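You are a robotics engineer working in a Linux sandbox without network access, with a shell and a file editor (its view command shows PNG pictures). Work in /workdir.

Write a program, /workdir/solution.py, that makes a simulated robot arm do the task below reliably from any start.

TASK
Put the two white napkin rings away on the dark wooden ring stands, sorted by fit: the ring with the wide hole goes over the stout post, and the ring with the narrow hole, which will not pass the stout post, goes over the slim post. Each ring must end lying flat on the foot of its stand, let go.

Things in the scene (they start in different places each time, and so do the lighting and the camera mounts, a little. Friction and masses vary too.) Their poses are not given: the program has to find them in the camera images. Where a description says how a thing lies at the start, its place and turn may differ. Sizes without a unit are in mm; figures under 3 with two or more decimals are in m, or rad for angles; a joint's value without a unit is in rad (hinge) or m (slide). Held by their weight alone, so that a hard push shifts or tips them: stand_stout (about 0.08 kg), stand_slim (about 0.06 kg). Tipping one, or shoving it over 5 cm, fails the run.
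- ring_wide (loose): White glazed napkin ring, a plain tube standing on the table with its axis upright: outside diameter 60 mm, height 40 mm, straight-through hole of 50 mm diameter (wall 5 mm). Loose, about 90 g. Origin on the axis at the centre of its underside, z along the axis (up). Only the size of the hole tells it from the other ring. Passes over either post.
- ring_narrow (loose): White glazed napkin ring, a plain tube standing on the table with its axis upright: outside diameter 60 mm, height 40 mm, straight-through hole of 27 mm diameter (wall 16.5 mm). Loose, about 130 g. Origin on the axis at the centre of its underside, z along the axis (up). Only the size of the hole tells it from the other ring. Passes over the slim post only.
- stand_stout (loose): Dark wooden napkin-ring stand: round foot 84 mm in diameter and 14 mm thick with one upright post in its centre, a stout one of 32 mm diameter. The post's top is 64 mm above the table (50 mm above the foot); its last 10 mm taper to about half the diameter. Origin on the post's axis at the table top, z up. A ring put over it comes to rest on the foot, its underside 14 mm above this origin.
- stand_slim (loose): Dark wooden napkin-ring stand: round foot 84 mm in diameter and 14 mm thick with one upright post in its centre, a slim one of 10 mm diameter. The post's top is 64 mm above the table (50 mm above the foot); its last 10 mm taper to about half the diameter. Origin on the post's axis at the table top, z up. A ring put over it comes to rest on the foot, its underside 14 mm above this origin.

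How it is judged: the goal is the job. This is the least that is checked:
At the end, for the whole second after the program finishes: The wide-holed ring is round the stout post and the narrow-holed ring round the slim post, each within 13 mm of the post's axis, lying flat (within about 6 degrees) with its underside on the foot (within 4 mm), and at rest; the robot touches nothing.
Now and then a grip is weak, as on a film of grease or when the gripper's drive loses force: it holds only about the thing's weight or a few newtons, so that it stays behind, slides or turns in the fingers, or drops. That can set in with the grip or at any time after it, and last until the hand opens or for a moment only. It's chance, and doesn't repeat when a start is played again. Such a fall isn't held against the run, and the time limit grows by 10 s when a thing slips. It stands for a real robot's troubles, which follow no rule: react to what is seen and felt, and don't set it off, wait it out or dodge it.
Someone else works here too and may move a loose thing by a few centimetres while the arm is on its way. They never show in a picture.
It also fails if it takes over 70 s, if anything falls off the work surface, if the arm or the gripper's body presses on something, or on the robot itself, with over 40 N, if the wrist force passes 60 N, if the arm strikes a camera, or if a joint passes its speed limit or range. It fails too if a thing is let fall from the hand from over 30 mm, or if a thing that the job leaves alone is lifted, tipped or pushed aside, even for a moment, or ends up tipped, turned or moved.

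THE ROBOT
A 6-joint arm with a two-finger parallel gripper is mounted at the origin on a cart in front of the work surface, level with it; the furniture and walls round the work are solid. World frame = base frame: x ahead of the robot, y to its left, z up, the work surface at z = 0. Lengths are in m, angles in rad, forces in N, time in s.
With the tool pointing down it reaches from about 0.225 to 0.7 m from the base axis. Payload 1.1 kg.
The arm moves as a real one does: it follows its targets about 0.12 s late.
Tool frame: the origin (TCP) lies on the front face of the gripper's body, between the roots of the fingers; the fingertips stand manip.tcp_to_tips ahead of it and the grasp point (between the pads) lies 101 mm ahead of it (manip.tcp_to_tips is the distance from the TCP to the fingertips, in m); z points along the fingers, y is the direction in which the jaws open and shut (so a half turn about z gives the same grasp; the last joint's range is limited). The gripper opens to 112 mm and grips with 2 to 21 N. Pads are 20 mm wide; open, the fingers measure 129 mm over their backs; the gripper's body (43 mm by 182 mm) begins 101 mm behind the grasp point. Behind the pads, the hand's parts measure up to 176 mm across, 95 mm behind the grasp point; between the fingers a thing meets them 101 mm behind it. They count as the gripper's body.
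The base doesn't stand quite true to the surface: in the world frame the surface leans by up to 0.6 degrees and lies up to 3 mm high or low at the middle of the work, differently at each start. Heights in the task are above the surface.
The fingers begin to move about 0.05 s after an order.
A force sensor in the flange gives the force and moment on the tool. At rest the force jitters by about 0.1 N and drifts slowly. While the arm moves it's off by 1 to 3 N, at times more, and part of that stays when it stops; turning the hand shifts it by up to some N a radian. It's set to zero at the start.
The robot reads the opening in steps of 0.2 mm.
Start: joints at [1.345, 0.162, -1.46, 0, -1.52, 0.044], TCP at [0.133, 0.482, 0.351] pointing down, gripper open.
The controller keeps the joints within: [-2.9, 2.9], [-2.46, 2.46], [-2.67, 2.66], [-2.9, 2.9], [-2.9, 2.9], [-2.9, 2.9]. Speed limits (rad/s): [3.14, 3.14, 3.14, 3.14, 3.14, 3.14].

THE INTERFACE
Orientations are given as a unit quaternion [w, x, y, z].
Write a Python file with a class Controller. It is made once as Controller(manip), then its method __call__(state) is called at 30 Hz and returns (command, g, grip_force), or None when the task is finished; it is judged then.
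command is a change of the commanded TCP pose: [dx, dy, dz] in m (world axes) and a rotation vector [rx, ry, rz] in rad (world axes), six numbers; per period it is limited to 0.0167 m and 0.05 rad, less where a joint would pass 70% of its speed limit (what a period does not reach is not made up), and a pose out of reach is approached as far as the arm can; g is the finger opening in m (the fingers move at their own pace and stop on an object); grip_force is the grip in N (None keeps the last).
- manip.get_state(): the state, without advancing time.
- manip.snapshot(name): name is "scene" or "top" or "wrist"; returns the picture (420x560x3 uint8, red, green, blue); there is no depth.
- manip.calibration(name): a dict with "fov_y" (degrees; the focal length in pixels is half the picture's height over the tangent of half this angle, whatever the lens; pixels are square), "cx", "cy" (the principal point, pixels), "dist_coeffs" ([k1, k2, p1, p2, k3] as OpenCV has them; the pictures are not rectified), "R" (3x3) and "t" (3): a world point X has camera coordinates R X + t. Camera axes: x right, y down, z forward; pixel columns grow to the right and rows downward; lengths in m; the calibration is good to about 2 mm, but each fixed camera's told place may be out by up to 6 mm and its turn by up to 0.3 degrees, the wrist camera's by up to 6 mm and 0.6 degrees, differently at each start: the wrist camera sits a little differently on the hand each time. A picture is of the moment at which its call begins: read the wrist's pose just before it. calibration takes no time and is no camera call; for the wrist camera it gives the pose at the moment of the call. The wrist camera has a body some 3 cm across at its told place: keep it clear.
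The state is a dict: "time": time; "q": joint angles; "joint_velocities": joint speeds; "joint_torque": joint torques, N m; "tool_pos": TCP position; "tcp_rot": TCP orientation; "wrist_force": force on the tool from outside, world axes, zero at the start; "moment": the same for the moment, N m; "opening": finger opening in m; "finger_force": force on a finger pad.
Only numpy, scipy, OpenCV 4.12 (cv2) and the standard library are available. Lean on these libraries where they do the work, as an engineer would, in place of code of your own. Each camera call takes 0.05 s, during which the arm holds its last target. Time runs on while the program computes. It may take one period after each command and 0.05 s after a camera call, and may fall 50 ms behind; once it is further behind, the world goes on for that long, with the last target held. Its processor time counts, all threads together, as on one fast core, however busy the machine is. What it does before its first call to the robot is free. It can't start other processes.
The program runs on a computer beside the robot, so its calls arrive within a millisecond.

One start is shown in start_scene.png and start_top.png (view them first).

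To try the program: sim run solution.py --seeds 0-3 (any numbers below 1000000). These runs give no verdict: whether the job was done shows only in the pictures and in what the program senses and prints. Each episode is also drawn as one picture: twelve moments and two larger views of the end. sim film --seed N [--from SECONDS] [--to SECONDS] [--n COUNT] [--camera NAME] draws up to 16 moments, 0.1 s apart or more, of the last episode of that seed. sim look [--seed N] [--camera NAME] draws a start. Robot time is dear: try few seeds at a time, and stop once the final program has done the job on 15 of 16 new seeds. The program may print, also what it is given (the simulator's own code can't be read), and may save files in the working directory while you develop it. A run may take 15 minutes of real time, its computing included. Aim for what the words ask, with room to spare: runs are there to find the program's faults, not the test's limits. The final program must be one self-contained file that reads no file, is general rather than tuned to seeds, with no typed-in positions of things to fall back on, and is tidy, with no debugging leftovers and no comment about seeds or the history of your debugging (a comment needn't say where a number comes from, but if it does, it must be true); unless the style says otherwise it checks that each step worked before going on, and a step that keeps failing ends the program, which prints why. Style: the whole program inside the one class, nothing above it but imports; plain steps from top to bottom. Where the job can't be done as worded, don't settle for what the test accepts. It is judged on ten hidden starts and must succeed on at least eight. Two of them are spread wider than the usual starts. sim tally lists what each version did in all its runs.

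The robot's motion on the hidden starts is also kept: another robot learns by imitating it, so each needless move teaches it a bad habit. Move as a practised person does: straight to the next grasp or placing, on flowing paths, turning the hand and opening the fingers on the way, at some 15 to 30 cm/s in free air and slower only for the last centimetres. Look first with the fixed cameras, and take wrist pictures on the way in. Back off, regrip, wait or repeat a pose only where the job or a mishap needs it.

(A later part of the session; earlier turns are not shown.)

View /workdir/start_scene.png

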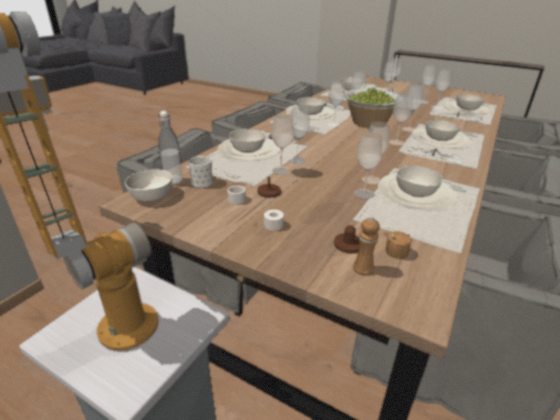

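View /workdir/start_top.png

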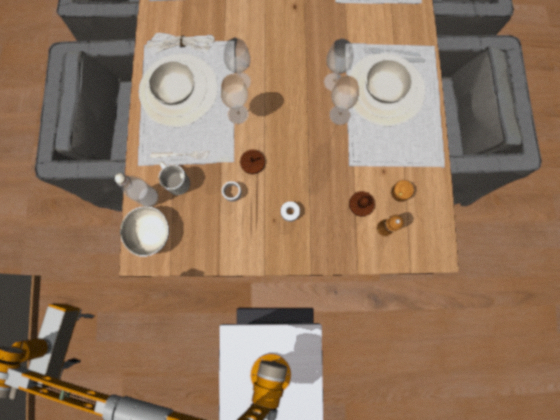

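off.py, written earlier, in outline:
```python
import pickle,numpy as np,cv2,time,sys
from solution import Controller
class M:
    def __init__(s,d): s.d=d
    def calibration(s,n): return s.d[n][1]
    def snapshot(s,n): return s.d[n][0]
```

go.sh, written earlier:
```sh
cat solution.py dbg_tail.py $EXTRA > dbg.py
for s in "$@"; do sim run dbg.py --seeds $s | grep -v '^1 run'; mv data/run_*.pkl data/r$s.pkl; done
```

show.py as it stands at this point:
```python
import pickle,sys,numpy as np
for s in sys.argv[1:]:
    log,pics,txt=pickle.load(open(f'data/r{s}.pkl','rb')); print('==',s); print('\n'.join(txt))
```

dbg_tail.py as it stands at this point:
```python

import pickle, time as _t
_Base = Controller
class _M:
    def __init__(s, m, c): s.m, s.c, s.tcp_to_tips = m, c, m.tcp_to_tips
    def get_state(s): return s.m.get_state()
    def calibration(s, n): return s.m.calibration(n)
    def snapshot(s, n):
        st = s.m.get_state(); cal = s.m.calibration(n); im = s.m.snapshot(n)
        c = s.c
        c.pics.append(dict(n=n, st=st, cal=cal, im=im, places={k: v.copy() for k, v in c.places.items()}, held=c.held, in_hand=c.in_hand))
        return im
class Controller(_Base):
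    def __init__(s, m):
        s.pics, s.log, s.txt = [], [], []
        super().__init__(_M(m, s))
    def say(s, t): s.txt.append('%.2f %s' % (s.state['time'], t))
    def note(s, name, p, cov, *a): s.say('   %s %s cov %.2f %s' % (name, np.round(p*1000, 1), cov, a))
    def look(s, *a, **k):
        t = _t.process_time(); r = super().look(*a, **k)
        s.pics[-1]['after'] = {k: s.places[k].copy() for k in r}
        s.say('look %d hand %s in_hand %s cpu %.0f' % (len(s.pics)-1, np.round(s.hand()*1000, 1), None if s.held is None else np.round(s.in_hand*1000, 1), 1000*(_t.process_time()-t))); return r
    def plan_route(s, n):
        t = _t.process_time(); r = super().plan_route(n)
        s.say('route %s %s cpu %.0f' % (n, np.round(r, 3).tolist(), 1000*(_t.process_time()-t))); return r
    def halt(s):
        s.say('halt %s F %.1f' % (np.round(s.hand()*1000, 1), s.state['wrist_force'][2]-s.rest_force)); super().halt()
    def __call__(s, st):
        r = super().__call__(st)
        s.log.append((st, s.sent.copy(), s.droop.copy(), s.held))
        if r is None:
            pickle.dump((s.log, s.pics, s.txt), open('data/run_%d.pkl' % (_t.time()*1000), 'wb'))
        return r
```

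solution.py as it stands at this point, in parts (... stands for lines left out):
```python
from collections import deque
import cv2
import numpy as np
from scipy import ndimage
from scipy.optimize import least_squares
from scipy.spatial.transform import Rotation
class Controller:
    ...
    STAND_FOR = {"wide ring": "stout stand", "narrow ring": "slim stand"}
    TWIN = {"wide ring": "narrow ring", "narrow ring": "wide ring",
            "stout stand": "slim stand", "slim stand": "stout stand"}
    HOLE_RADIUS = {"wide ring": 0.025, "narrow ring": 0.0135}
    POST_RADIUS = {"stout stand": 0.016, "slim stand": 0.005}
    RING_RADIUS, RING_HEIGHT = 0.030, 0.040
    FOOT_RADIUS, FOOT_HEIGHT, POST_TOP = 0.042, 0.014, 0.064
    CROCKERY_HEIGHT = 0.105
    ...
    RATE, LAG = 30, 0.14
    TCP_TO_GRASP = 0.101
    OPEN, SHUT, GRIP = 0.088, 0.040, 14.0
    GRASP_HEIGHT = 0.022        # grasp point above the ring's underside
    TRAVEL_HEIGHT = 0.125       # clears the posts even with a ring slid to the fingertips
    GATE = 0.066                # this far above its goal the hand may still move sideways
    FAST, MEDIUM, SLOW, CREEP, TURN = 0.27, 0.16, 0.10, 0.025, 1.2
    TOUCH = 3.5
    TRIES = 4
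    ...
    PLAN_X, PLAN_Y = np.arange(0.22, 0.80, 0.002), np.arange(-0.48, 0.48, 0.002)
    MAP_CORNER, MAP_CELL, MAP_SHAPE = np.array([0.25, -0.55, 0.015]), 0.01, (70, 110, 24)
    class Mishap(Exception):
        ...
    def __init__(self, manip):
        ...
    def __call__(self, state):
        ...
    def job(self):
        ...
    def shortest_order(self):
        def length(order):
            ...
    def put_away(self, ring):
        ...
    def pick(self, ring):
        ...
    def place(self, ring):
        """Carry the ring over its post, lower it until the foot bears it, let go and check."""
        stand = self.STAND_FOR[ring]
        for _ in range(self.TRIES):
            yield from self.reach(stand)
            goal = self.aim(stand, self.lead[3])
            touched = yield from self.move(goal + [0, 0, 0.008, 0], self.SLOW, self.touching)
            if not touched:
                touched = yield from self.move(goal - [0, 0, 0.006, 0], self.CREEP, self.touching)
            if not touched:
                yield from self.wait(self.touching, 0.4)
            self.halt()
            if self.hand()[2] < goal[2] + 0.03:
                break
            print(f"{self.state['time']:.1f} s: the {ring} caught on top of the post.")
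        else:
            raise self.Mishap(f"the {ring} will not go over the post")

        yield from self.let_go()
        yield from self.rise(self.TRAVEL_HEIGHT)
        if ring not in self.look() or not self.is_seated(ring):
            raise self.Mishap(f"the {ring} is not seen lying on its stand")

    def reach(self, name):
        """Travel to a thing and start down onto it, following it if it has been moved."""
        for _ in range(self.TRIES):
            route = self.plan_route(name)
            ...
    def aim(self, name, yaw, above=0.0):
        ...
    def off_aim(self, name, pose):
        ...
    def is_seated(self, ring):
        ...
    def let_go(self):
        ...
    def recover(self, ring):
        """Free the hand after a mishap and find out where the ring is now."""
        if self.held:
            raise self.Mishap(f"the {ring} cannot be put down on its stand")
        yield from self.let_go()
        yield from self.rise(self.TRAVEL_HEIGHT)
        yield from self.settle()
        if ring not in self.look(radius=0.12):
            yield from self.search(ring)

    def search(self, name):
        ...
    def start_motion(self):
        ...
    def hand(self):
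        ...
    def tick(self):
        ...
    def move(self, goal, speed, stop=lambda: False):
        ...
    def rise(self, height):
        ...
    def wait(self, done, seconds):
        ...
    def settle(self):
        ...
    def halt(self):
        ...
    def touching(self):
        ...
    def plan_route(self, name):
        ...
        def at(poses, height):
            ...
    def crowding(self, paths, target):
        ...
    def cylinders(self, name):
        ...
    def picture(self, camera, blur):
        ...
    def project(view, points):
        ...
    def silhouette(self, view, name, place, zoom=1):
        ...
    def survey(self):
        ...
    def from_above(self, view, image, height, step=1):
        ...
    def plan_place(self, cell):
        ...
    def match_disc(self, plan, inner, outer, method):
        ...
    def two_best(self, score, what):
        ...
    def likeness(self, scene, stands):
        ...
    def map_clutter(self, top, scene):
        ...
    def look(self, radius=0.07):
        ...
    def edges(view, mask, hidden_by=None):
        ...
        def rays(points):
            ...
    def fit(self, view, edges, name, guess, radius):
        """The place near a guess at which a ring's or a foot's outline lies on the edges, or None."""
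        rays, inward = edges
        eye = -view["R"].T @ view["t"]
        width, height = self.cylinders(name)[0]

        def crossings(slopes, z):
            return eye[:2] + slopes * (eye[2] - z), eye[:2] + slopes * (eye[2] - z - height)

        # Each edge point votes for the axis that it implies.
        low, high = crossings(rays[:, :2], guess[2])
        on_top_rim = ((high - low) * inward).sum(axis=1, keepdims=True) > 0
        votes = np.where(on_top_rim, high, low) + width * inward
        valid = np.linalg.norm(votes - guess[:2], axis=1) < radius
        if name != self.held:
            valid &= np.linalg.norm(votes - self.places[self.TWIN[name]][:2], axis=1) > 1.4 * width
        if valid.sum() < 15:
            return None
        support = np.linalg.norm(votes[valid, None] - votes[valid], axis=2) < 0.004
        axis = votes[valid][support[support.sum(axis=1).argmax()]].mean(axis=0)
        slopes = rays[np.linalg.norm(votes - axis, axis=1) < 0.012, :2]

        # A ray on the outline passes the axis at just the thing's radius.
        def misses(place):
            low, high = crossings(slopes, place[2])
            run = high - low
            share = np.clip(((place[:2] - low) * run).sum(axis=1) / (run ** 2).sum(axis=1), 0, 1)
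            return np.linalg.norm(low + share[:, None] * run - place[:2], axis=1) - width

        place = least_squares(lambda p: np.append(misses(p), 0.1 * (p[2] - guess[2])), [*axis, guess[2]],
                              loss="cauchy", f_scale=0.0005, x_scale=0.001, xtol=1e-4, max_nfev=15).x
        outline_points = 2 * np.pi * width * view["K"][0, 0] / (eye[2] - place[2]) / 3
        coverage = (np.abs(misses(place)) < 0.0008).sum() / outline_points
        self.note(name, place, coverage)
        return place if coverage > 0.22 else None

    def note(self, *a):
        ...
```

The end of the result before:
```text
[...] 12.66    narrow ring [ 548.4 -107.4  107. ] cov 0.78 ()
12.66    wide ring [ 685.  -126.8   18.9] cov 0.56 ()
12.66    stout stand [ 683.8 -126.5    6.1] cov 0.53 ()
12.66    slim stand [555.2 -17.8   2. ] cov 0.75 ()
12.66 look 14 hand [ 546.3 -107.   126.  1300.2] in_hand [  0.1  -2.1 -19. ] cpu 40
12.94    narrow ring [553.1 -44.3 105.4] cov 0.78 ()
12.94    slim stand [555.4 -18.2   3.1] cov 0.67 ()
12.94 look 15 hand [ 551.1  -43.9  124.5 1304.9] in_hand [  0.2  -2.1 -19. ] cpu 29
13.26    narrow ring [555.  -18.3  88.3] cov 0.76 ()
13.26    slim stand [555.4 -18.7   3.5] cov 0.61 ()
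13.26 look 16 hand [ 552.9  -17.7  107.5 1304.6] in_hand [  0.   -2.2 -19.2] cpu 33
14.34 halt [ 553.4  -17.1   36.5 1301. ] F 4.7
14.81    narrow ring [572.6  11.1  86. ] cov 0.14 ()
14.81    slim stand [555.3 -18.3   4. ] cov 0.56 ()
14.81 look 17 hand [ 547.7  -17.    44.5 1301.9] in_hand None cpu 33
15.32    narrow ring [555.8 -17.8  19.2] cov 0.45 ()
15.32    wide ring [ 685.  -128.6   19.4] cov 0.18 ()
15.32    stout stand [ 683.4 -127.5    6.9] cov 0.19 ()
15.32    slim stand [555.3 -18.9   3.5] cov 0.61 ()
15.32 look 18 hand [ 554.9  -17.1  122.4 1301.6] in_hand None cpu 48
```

```bash
cd /workdir; cat > vis.py <<'E'
from off import *
def tile(p):
    c=Controller(M({'wrist':(p['im'],p['cal']),'st':p['st']})); c.state=p['st']; c.places={k:v.copy() for k,v in p['places'].items()}; c.held=p['held']; c.in_hand=p['in_hand']
    masks=[]; e=c.edges; c.edges=lambda v,m,**k:(masks.append((v,m)),e(v,m,**k))[1]
    seen=c.look(); im=(255*(p['im'][...,::-1]/255)**.7).astype(np.uint8).copy()
    for (v,m),col in zip(masks,((255,100,0),(0,0,255))):
        cv2.drawContours(im,cv2.findContours(cv2.medianBlur(m.astype(np.uint8),5),cv2.RETR_LIST,1)[0],-1,col)
    for n in seen: cv2.drawContours(im,cv2.findContours(c.silhouette(v,n,c.places[n]),cv2.RETR_LIST,1)[0],-1,(0,255,0))
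    cv2.putText(im,'%.1f'%p['st']['time'],(5,20),0,.7,(0,255,255)); return im
T=[]
for a in sys.argv[1:]:
    s,ids=a.split(':'); pics=pickle.load(open(f'data/r{s}.pkl','rb'))[1]
    T+=[tile(pics[int(i)]) for i in ids.split(',')]
while len(T)%3: T.append(T[0]*0)
cv2.imwrite('m.png',np.vstack([np.hstack(T[i:i+3]) for i in range(0,len(T),3)]))
E
python3 show.py 25 | sed -n 1,60p; python3 vis.py 0:7,9,15 23:3,6,10 25:6,7,9
```

View /workdir/m.png

```text
== 25
0.00 route wide ring [[0.131, 0.481, 0.247, 1.304], [0.281, 0.284, 0.186, 1.304], [0.432, 0.088, 0.125, 1.304]] cpu 8
2.18    wide ring [435.8  88.6  -3.7] cov 0.75 ()
2.18 look 2 hand [ 380.1  155.   145.4 1304.5] in_hand None cpu 26
2.63    wide ring [434.6  89.2  -2.4] cov 1.03 ()
2.63    stout stand [576.9  62.2  -7.3] cov 0.53 ()
2.63 look 3 hand [ 431.7   89.8  115.5 1297.1] in_hand None cpu 27
2.98    wide ring [434.7  88.9  -3. ] cov 1.05 ()
2.98    stout stand [576.8  62.2  -6.2] cov 0.44 ()
2.98 look 4 hand [ 436.5   89.    88.  1300.3] in_hand None cpu 31
4.07 route stout stand [[0.435, 0.089, 0.125, 1.304], [0.506, 0.076, 0.125, 1.304], [0.577, 0.062, 0.125, 1.304]] cpu 12
5.00    wide ring [489.9  81.8 102.7] cov 0.75 ()
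5.00    stout stand [575.1  61.8  -8.2] cov 0.85 ()
5.00 look 5 hand [ 492.3   80.9  124.  1309.2] in_hand [  0.3   2.6 -21.3] cpu 35
5.38    wide ring [567.6  65.5  98.8] cov 0.76 ()
5.38    stout stand [572.9  62.2  -6.1] cov 0.72 ()
5.38 look 6 hand [ 569.9   64.4  120.  1300.8] in_hand [  0.4   2.5 -21.2] cpu 31
5.73    wide ring [579.1  61.5  78.1] cov 0.75 ()
5.73    stout stand [572.8  62.2  -5.4] cov 0.75 ()
5.73 look 7 hand [ 581.4   60.4   99.2 1299.9] in_hand [  0.4   2.5 -21.2] cpu 25
6.75 halt [ 575.9   61.6   31.5 1301.1] F 5.0
7.22    wide ring [569.5  80.9  88.1] cov 0.16 ()
7.22    stout stand [573.2  61.9  -4.3] cov 0.53 ()
7.22 look 8 hand [ 571.8   61.    40.5 1301.7] in_hand None cpu 41
7.73    wide ring [573.9  64.1  17.9] cov 0.42 ()
7.73    stout stand [572.7  62.2  -5.8] cov 0.59 ()
7.73 look 9 hand [ 576.8   61.8  122.6 1301.6] in_hand None cpu 33
7.73 route wide ring [[0.576, 0.062, 0.125, 1.304], [0.575, 0.063, 0.125, 1.304], [0.574, 0.064, 0.125, 1.304]] cpu 8
7.88    wide ring [573.9  63.3   9.7] cov 1.02 ()
7.88    stout stand [572.7  62.2  -6.2] cov 0.61 ()
7.88 look 10 hand [ 575.7   61.6  123.6 1301.5] in_hand None cpu 27
8.20    wide ring [573.8  63.2   9.3] cov 1.03 ()
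8.20    stout stand [572.8  62.2  -5.9] cov 0.60 ()
8.20 look 11 hand [ 577.5   62.5  125.3 1300.3] in_hand None cpu 31
8.52    wide ring [574.1  63.1   9.7] cov 1.04 ()
8.52    stout stand [573.   62.1  -5.7] cov 0.56 ()
8.52 look 12 hand [ 573.5   64.   105.5 1301.7] in_hand None cpu 25
9.57 route stout stand [[0.574, 0.063, 0.125, 1.304], [0.574, 0.063, 0.125, 1.304], [0.573, 0.062, 0.125, 1.304]] cpu 12
9.97    wide ring [566.3  64.   32.1] cov 0.77 ()
9.97    stout stand [573.2  62.   -3.4] cov 0.45 ()
9.97 look 13 hand [ 568.9   63.2   53.2 1302.4] in_hand [  0.    2.6 -21.1] cpu 31
10.28    wide ring [571.4  64.7  90.1] cov 0.75 ()
10.28    stout stand [572.9  62.2  -5.8] cov 0.74 ()
10.28 look 14 hand [ 573.8   63.9  111.1 1303.6] in_hand [  0.1   2.6 -21. ] cpu 34
10.60    wide ring [577.2  64.6  84.9] cov 0.74 ()
10.60    stout stand [572.8  62.2  -5.5] cov 0.72 ()
10.60 look 15 hand [ 579.6   63.7  105.8 1305.8] in_hand [  0.2   2.6 -20.9] cpu 27
11.55 halt [ 575.4   62.5   31.2 1301.1] F 5.5
12.02    wide ring [569.2  81.4  87.5] cov 0.17 ()
12.02    stout stand [573.3  61.8  -4.4] cov 0.54 ()
12.02 look 16 hand [ 572.    61.8   40.3 1300.7] in_hand None cpu 29
12.53    wide ring [573.   63.9   9.9] cov 0.39 ()
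12.53    stout stand [572.8  62.3  -5.4] cov 0.60 ()
12.53 look 17 hand [ 576.4   62.5  122.5 1300.1] in_hand None cpu 36
12.53 route narrow ring [[0.575, 0.063, 0.125, 1.304], [0.507, -0.125, 0.125, 1.304], [0.438, -0.312, 0.125, 1.304]] cpu 8
14.08    narrow ring [ 439.2 -315.2   -3.9] cov 0.93 ()
14.08    slim stand [ 539.  -274.9   -7.7] cov 0.60 ()
14.08 look 18 hand [ 465.6 -231.5  124.9 1299.1] in_hand None cpu 35
14.53    narrow ring [ 439.2 -312.7   -2. ] cov 1.01 ()
14.53    slim stand [ 538.7 -271.9   -6.1] cov 0.91 ()
```

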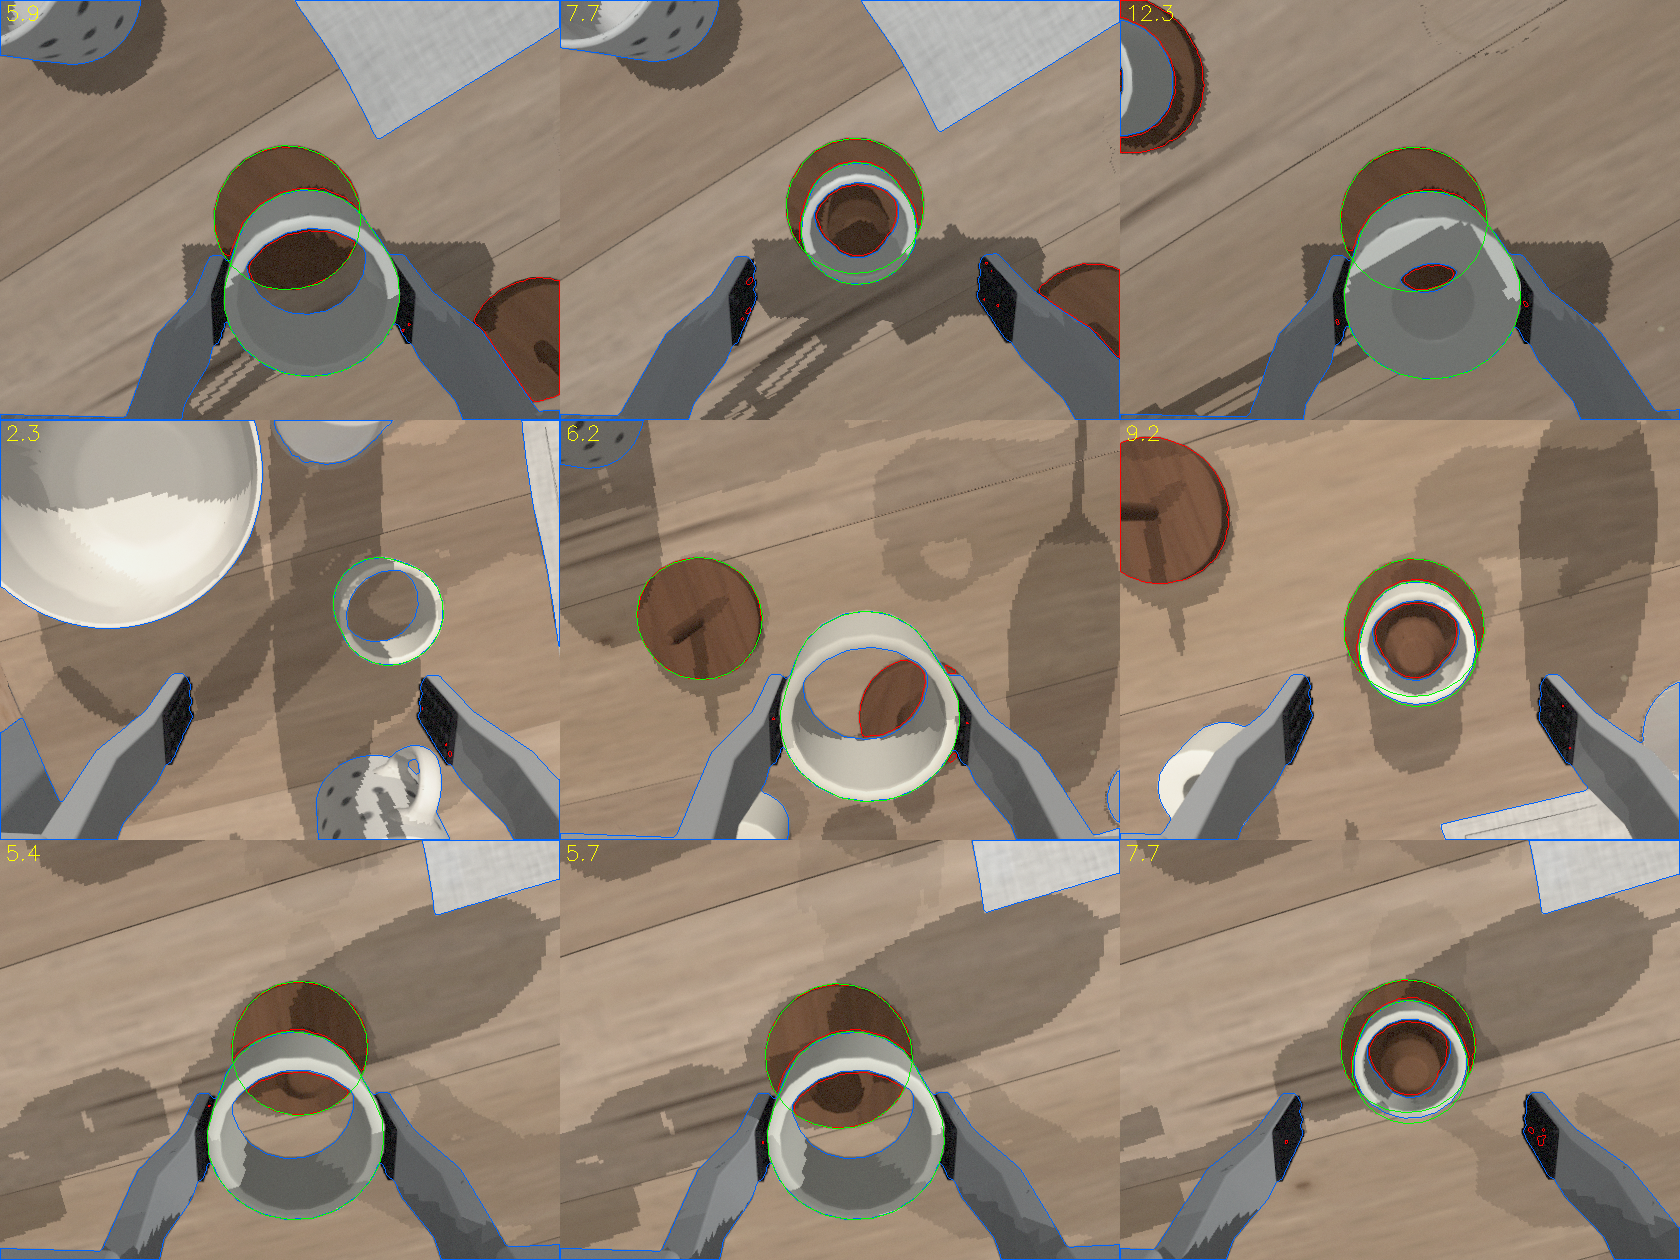

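```bash
cd /workdir; python3 - <<'E'
s=open('solution.py').read()
s=s.replace('''        yield from self.let_go()
        yield from self.rise(self.TRAVEL_HEIGHT)
        if ring not in self.look()''','''        yield from self.let_go()
        self.places[ring] = self.places[stand] + [0, 0, self.FOOT_HEIGHT]
        yield from self.rise(self.TRAVEL_HEIGHT)
        if ring not in self.look()''')
s=s.replace('''< 0.006:
                return
''','''< 0.006:
                yield from self.move(self.aim(name, over[3], self.GATE - 0.03), self.SLOW)
                return
''')
s=s.replace('''        slopes = rays[np.linalg.norm(votes - axis, axis=1) < 0.012, :2]
''','''        slopes = rays[np.linalg.norm(votes - axis, axis=1) < 0.02, :2]
''')
open('solution.py','w').write(s)
E
sed -i 's/^import pickle, time as _t/import pickle, time as _t; np.set_printoptions(suppress=True)/' dbg_tail.py
bash go.sh 11 13 14 15 20 29 41 47
```

```text
seed 11: ran (16.26 s, 0.16 s of it while the program computed)
  peaks (forces smoothed over 0.04 s; joint_speed as a share of its limit): {'wrist_N': 3.12, 'joint_speed': 0.21}
  printed:
    Both rings lie on their stands.
seed 11 drawn, picture: /workdir/pics/film_14_11.png
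seed 13: ran (15.29 s, 0.12 s of it while the program computed)
  peaks (forces smoothed over 0.04 s; joint_speed as a share of its limit): {'wrist_N': 4.28, 'joint_speed': 0.35}; upsets: ['ring_wide was moved 32 mm at 2.0 s']
  printed:
    Both rings lie on their stands.
seed 13 drawn, picture: /workdir/pics/film_15_13.png
seed 14: ran (18.74 s, 0.12 s of it while the program computed)
  peaks (forces smoothed over 0.04 s; joint_speed as a share of its limit): {'wrist_N': 4.15, 'joint_speed': 0.23}
  printed:
    Both rings lie on their stands.
seed 14 drawn, picture: /workdir/pics/film_16_14.png
seed 15: ran (16.84 s, 0.14 s of it while the program computed)
  peaks (forces smoothed over 0.04 s; joint_speed as a share of its limit): {'wrist_N': 4.12, 'joint_speed': 0.37}
  printed:
    Both rings lie on their stands.
seed 15 drawn, picture: /workdir/pics/film_17_15.png
seed 20: ran (15.67 s, 0.17 s of it while the program computed)
  peaks (forces smoothed over 0.04 s; joint_speed as a share of its limit): {'wrist_N': 2.74, 'joint_speed': 0.29}; upsets: ['ring_wide was moved 26 mm at 2.9 s']
  printed:
    Both rings lie on their stands.
seed 20 drawn, picture: /workdir/pics/film_18_20.png
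seed 29: ran (16.29 s, 0.23 s of it while the program computed)
  peaks (forces smoothed over 0.04 s; joint_speed as a share of its limit): {'wrist_N': 5.47, 'joint_speed': 0.44}
  printed:
    Both rings lie on their stands.
seed 29 drawn, picture: /workdir/pics/film_19_29.png
seed 41: ran (16.31 s, 0.21 s of it while the program computed)
  peaks (forces smoothed over 0.04 s; joint_speed as a share of its limit): {'wrist_N': 4.37, 'joint_speed': 0.28}; upsets: ['ring_wide was moved 15 mm at 1.9 s']
  printed:
    Both rings lie on their stands.
seed 41 drawn, picture: /workdir/pics/film_20_41.png
seed 47: ran (16.92 s, 0.42 s of it while the program computed)
  peaks (forces smoothed over 0.04 s; joint_speed as a share of its limit): {'wrist_N': 4.87, 'joint_speed': 0.25}
  printed:
    Both rings lie on their stands.
seed 47 drawn, picture: /workdir/pics/film_21_47.png
```

View /workdir/pics/film_19_29.png

```bash
cd /workdir; python3 -c "import matplotlib" ; cat > plot.py <<'E'
import pickle,sys,numpy as np,cv2
from scipy.spatial.transform import Rotation as R
rows=[]
for s in sys.argv[1:]:
    log,pics,txt=pickle.load(open(f'data/r{s}.pkl','rb'))
    t=np.array([l[0]['time'] for l in log]); p=np.array([l[0]['tool_pos'] for l in log])
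    v=np.linalg.norm(np.gradient(p,t,axis=0),axis=1); im=np.full((260,1600,3),255,np.uint8); k=1600/max(20,t[-1])
    for y,col in ((v/.4,(0,0,255)),((p[:,2]-.101)/.3,(255,0,0)),(np.array([l[0]['opening'] for l in log])/.12,(0,160,0)),(np.array([l[0]['wrist_force'][2] for l in log])/30+.2,(0,0,0)),(np.array([l[0]['finger_force'] for l in log])/30,(200,0,200))):
        cv2.polylines(im,[np.c_[t*k,255-250*y].astype(np.int32)],False,col,1,cv2.LINE_AA)
    for q in pics: cv2.circle(im,(int(q['st']['time']*k),5),3,(0,0,0))
    for i in range(int(t[-1])+1): cv2.putText(im,str(i),(int(i*k),258),0,.4,(0,0,0))
    rows.append(im)
cv2.imwrite('m.png',np.vstack(rows))
E
python3 plot.py 11 20 29 47; python3 show.py 20 29
```

View /workdir/m.png

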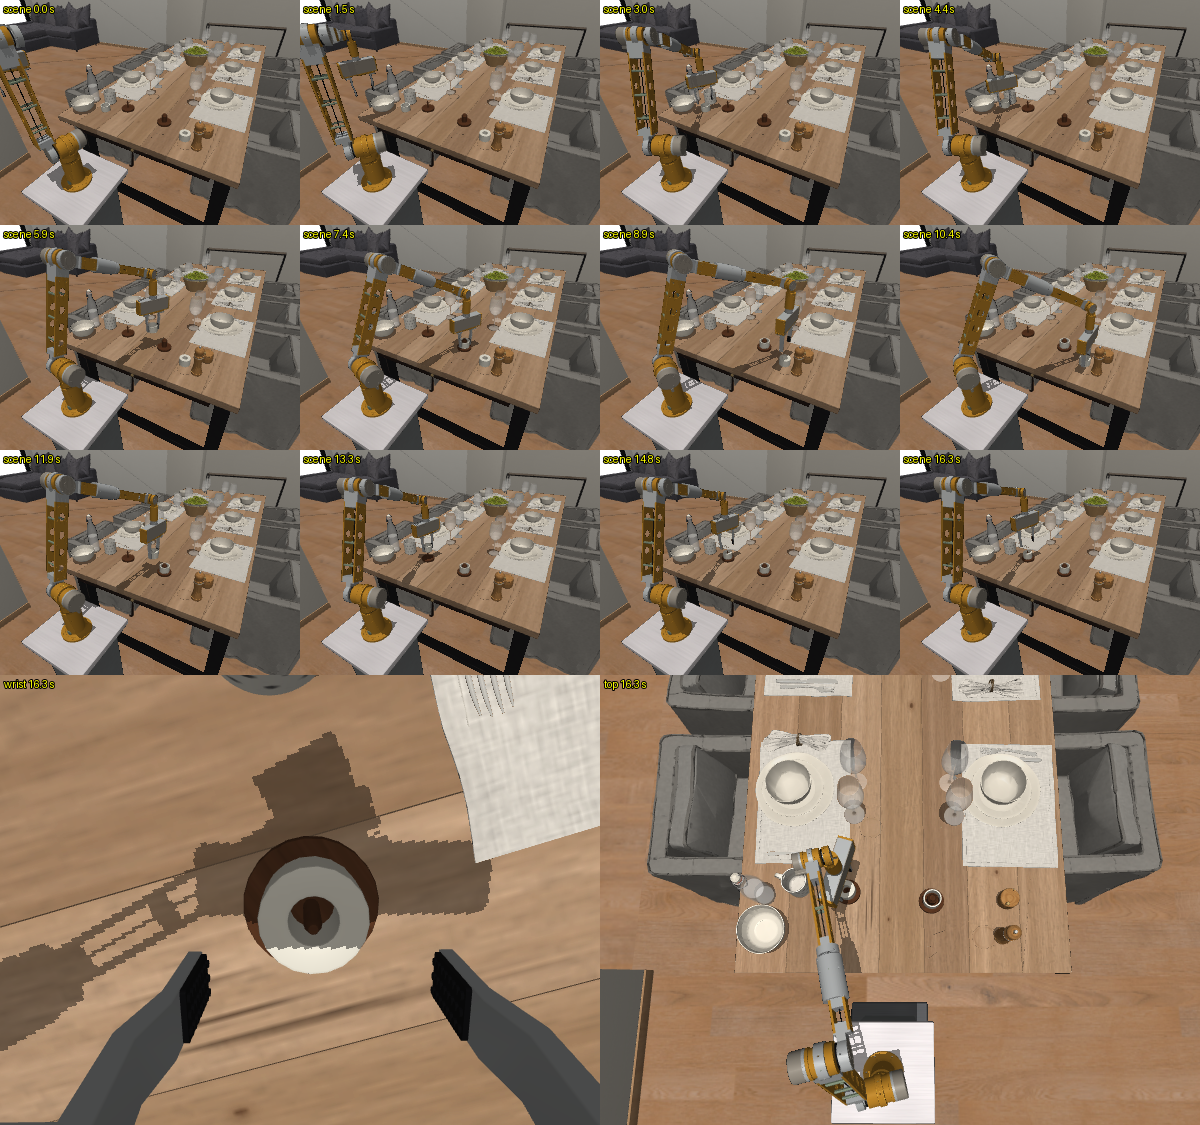

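```text
== 20
0.00 route narrow ring [[0.133, 0.48, 0.247, 1.298], [0.32, 0.263, 0.186, 1.298], [0.506, 0.046, 0.125, 1.298]] cpu 15
2.44    narrow ring [509.1  49.7  -1.4] cov 0.84 ()
2.44    stout stand [571.3 191.3 -10.3] cov 0.58 ()
2.44 look 2 hand [ 448.9  110.7  142.3 1301.5] in_hand None cpu 18
2.89    narrow ring [507.8  50.5  -1.5] cov 1.04 ()
2.89 look 3 hand [ 503.5   49.7  115.9 1299.4] in_hand None cpu 20
3.24    narrow ring [507.9  50.5  -1.3] cov 1.04 ()
3.24 look 4 hand [ 509.5   50.3   89.7 1300.9] in_hand None cpu 19
4.29 route slim stand [[0.508, 0.051, 0.125, 1.298], [0.56, -0.071, 0.125, 1.298], [0.612, -0.192, 0.125, 1.298]] cpu 8
5.69    narrow ring [ 582.  -114.7  103.8] cov 0.76 ()
5.69    wide ring [ 474.6 -198.2    1.8] cov 0.39 ()
5.69    slim stand [ 616.7 -191.4   -3.5] cov 0.22 ()
5.69 look 5 hand [ 580.4 -114.7  124.9 1301.2] in_hand [  0.4  -1.5 -21.1] cpu 37
5.97    narrow ring [ 606.3 -166.5  102.8] cov 0.79 ()
5.97    wide ring [ 473.3 -198.5    1.2] cov 0.80 ()
5.97    slim stand [ 615.6 -191.1   -6.2] cov 0.35 ()
5.97 look 6 hand [ 604.7 -166.6  123.9 1303.8] in_hand [  0.5  -1.5 -21. ] cpu 35
6.33    narrow ring [ 617.3 -191.8   82.7] cov 0.79 ()
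6.33    wide ring [ 473.1 -198.2    1.4] cov 0.78 ()
6.33    slim stand [ 614.7 -188.9   -2.9] cov 0.59 ()
6.33 look 7 hand [ 615.8 -191.8  103.9 1298.1] in_hand [  0.5  -1.5 -21.2] cpu 32
7.21 halt [ 613.2 -188.5   36.2 1301. ] F 3.7
7.67    narrow ring [ 614.8 -187.9   15.8] cov 1.09 ()
7.67    wide ring [ 473.2 -198.     1.6] cov 0.23 ()
7.67    slim stand [ 615.2 -188.8   -0.8] cov 0.51 ()
7.67 look 8 hand [ 608.7 -187.3   43.7 1300.7] in_hand None cpu 39
7.67 route wide ring [[0.613, -0.188, 0.125, 1.298], [0.543, -0.193, 0.125, 1.298], [0.473, -0.198, 0.125, 1.298]] cpu 12
8.29    narrow ring [ 615.  -188.    14.5] cov 1.06 ()
8.29    wide ring [ 473.8 -197.9    1.2] cov 0.81 ()
8.29    slim stand [ 616.1 -189.1   -3.5] cov 0.53 ()
8.29 look 9 hand [ 560.6 -191.   126.2 1308.8] in_hand None cpu 31
8.71    narrow ring [ 615.8 -187.3   16.2] cov 0.66 ()
8.71    wide ring [ 474.6 -197.     1.2] cov 1.04 ()
8.71    slim stand [ 618.3 -188.4   -3.8] cov 0.53 ()
8.71 look 10 hand [ 480.8 -199.2  118.9 1302.6] in_hand None cpu 33
9.03    narrow ring [ 615.1 -187.    18.4] cov 0.49 ()
9.03    wide ring [ 474.8 -197.     1. ] cov 1.04 ()
9.03    slim stand [ 617.9 -187.6   -0.8] cov 0.50 ()
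9.03 look 11 hand [ 476.6 -199.3   95.4 1302. ] in_hand None cpu 36
10.11 route stout stand [[0.475, -0.197, 0.125, 1.298], [0.523, -0.003, 0.125, 1.037], [0.571, 0.191, 0.125, 0.775]] cpu 8
11.94    wide ring [552.  103.5 103.6] cov 0.80 ()
11.94    stout stand [566.6 191.3  -6. ] cov 0.91 ()
11.94 look 12 hand [551.2 105.  125.  888.6] in_hand [ -0.6  -1.5 -21.5] cpu 34
12.29    wide ring [569.  177.3 101.3] cov 0.80 ()
12.29    stout stand [566.5 189.5  -6.7] cov 0.75 ()
12.29 look 13 hand [568.  178.5 122.  798.5] in_hand [ -0.2  -1.5 -20.7] cpu 27
12.64    wide ring [570.  190.2  78.5] cov 0.80 ()
12.64    stout stand [566.7 188.9  -6.2] cov 0.72 ()
12.64 look 14 hand [569.2 191.4  99.2 778.5] in_hand [ -0.2  -1.5 -20.7] cpu 29
13.43 halt [565.  191.   33.8 777. ] F 4.1
13.89    wide ring [566.1 190.2  13.5] cov 1.08 ()
13.89    stout stand [566.9 189.1  -4.9] cov 0.45 ()
13.89 look 15 hand [560.1 189.6  42.4 777.6] in_hand None cpu 36
== 29
0.00 route wide ring [[0.133, 0.481, 0.25, 1.3], [0.311, 0.366, 0.187, 1.169], [0.49, 0.25, 0.125, 1.039]] cpu 8
2.02    wide ring [498.1 244.8  -4. ] cov 0.84 ()
2.02 look 2 hand [ 422.7  291.4  148.3 1087.1] in_hand None cpu 23
2.51    wide ring [494.5 245.7  -4.5] cov 1.04 ()
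2.51    slim stand [575.3 114.4  -9.8] cov 0.24 ()
2.51 look 3 hand [ 492.4  248.1  112.7 1040.3] in_hand None cpu 21
2.86    wide ring [493.8 245.6  -4.6] cov 1.05 ()
2.86 look 4 hand [ 496.6  246.1   85.3 1040.2] in_hand None cpu 21
3.98 route stout stand [[0.494, 0.246, 0.125, 1.039], [0.515, 0.046, 0.125, 1.039], [0.536, -0.154, 0.125, 1.039]] cpu 12
5.84    wide ring [527.1 -68.2 106.5] cov 0.77 ()
5.84    stout stand [ 542.  -165.7   -1. ] cov 0.27 ()
5.84 look 5 hand [ 525.6  -67.2  125.1 1039.3] in_hand [ -0.1  -1.9 -18.7] cpu 30
6.19    wide ring [ 537.7 -143.8  103.8] cov 0.77 ()
6.19    stout stand [ 540.  -163.9   -5.8] cov 0.60 ()
6.19 look 6 hand [ 536.1 -142.7  122.3 1035.4] in_hand [ -0.1  -1.9 -18.5] cpu 20
6.51    wide ring [ 543.8 -162.3   84.1] cov 0.77 ()
6.51    stout stand [ 540.4 -160.    -2.5] cov 0.77 ()
6.51 look 7 hand [ 542.1 -161.4  102.5 1039.5] in_hand [  0.1  -1.9 -18.4] cpu 23
7.36 halt [ 539.1 -158.9   33.9 1039.1] F 6.0
7.86    wide ring [ 541.2 -159.6   17.6] cov 1.08 ()
7.86    stout stand [ 539.8 -159.6    1.3] cov 0.55 ()
7.86 look 8 hand [ 533.5 -157.2   43.1 1039.9] in_hand None cpu 28
7.86 route narrow ring [[0.539, -0.159, 0.125, 1.039], [0.501, -0.234, 0.125, 1.3], [0.462, -0.31, 0.125, 1.562]] cpu 8
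8.54    narrow ring [ 463.  -320.8    1.1] cov 0.73 ()
8.54    wide ring [ 539.3 -160.2   21.9] cov 0.87 ()
8.54    stout stand [ 538.2 -160.   -10.6] cov 0.49 ()
8.54 look 9 hand [ 507.2 -228.   125.6 1288. ] in_hand None cpu 38
8.96    narrow ring [ 463.9 -315.9    0.1] cov 1.03 ()
8.96 look 10 hand [ 465.8 -306.6  118.8 1538.7] in_hand None cpu 19
9.28    narrow ring [ 464.2 -314.8    0.2] cov 1.03 ()
9.28 look 11 hand [ 464.9 -318.6   95.  1564.4] in_hand None cpu 19
10.36 route slim stand [[0.464, -0.315, 0.125, 1.562], [0.52, -0.1, 0.125, 1.431], [0.575, 0.114, 0.125, 1.3]] cpu 11
12.39    narrow ring [555.2  29.2 105.6] cov 0.79 ()
12.39    slim stand [571.4 124.9  -7. ] cov 0.69 ()
12.39 look 12 hand [ 553.7   30.5  125.1 1345.4] in_hand [ -1.   -1.8 -19.6] cpu 24
12.78    narrow ring [573.8 107.9 101.2] cov 0.80 ()
12.78    slim stand [571.  120.9  -5.9] cov 0.58 ()
12.78 look 13 hand [ 572.2  109.1  120.5 1309.5] in_hand [ -0.8  -1.8 -19.3] cpu 21
13.09    narrow ring [575.4 119.7  80.5] cov 0.79 ()
13.09    slim stand [570.7 119.3  -5.3] cov 0.60 ()
13.09 look 14 hand [ 573.9  121.    99.8 1300.3] in_hand [ -0.8  -1.8 -19.3] cpu 29
14.01 halt [ 570.   121.8   31.1 1301.3] F 5.0
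14.47    narrow ring [571.8 121.   14.3] cov 1.06 ()
14.47    slim stand [571.  119.2  -1.8] cov 0.53 ()
14.47 look 15 hand [ 564.8  120.6   39.9 1302. ] in_hand None cpu 27
Traceback (most recent call last):
  File "<string>", line 1, in <module>
    import matplotlib
ModuleNotFoundError: No module named 'matplotlib'
```

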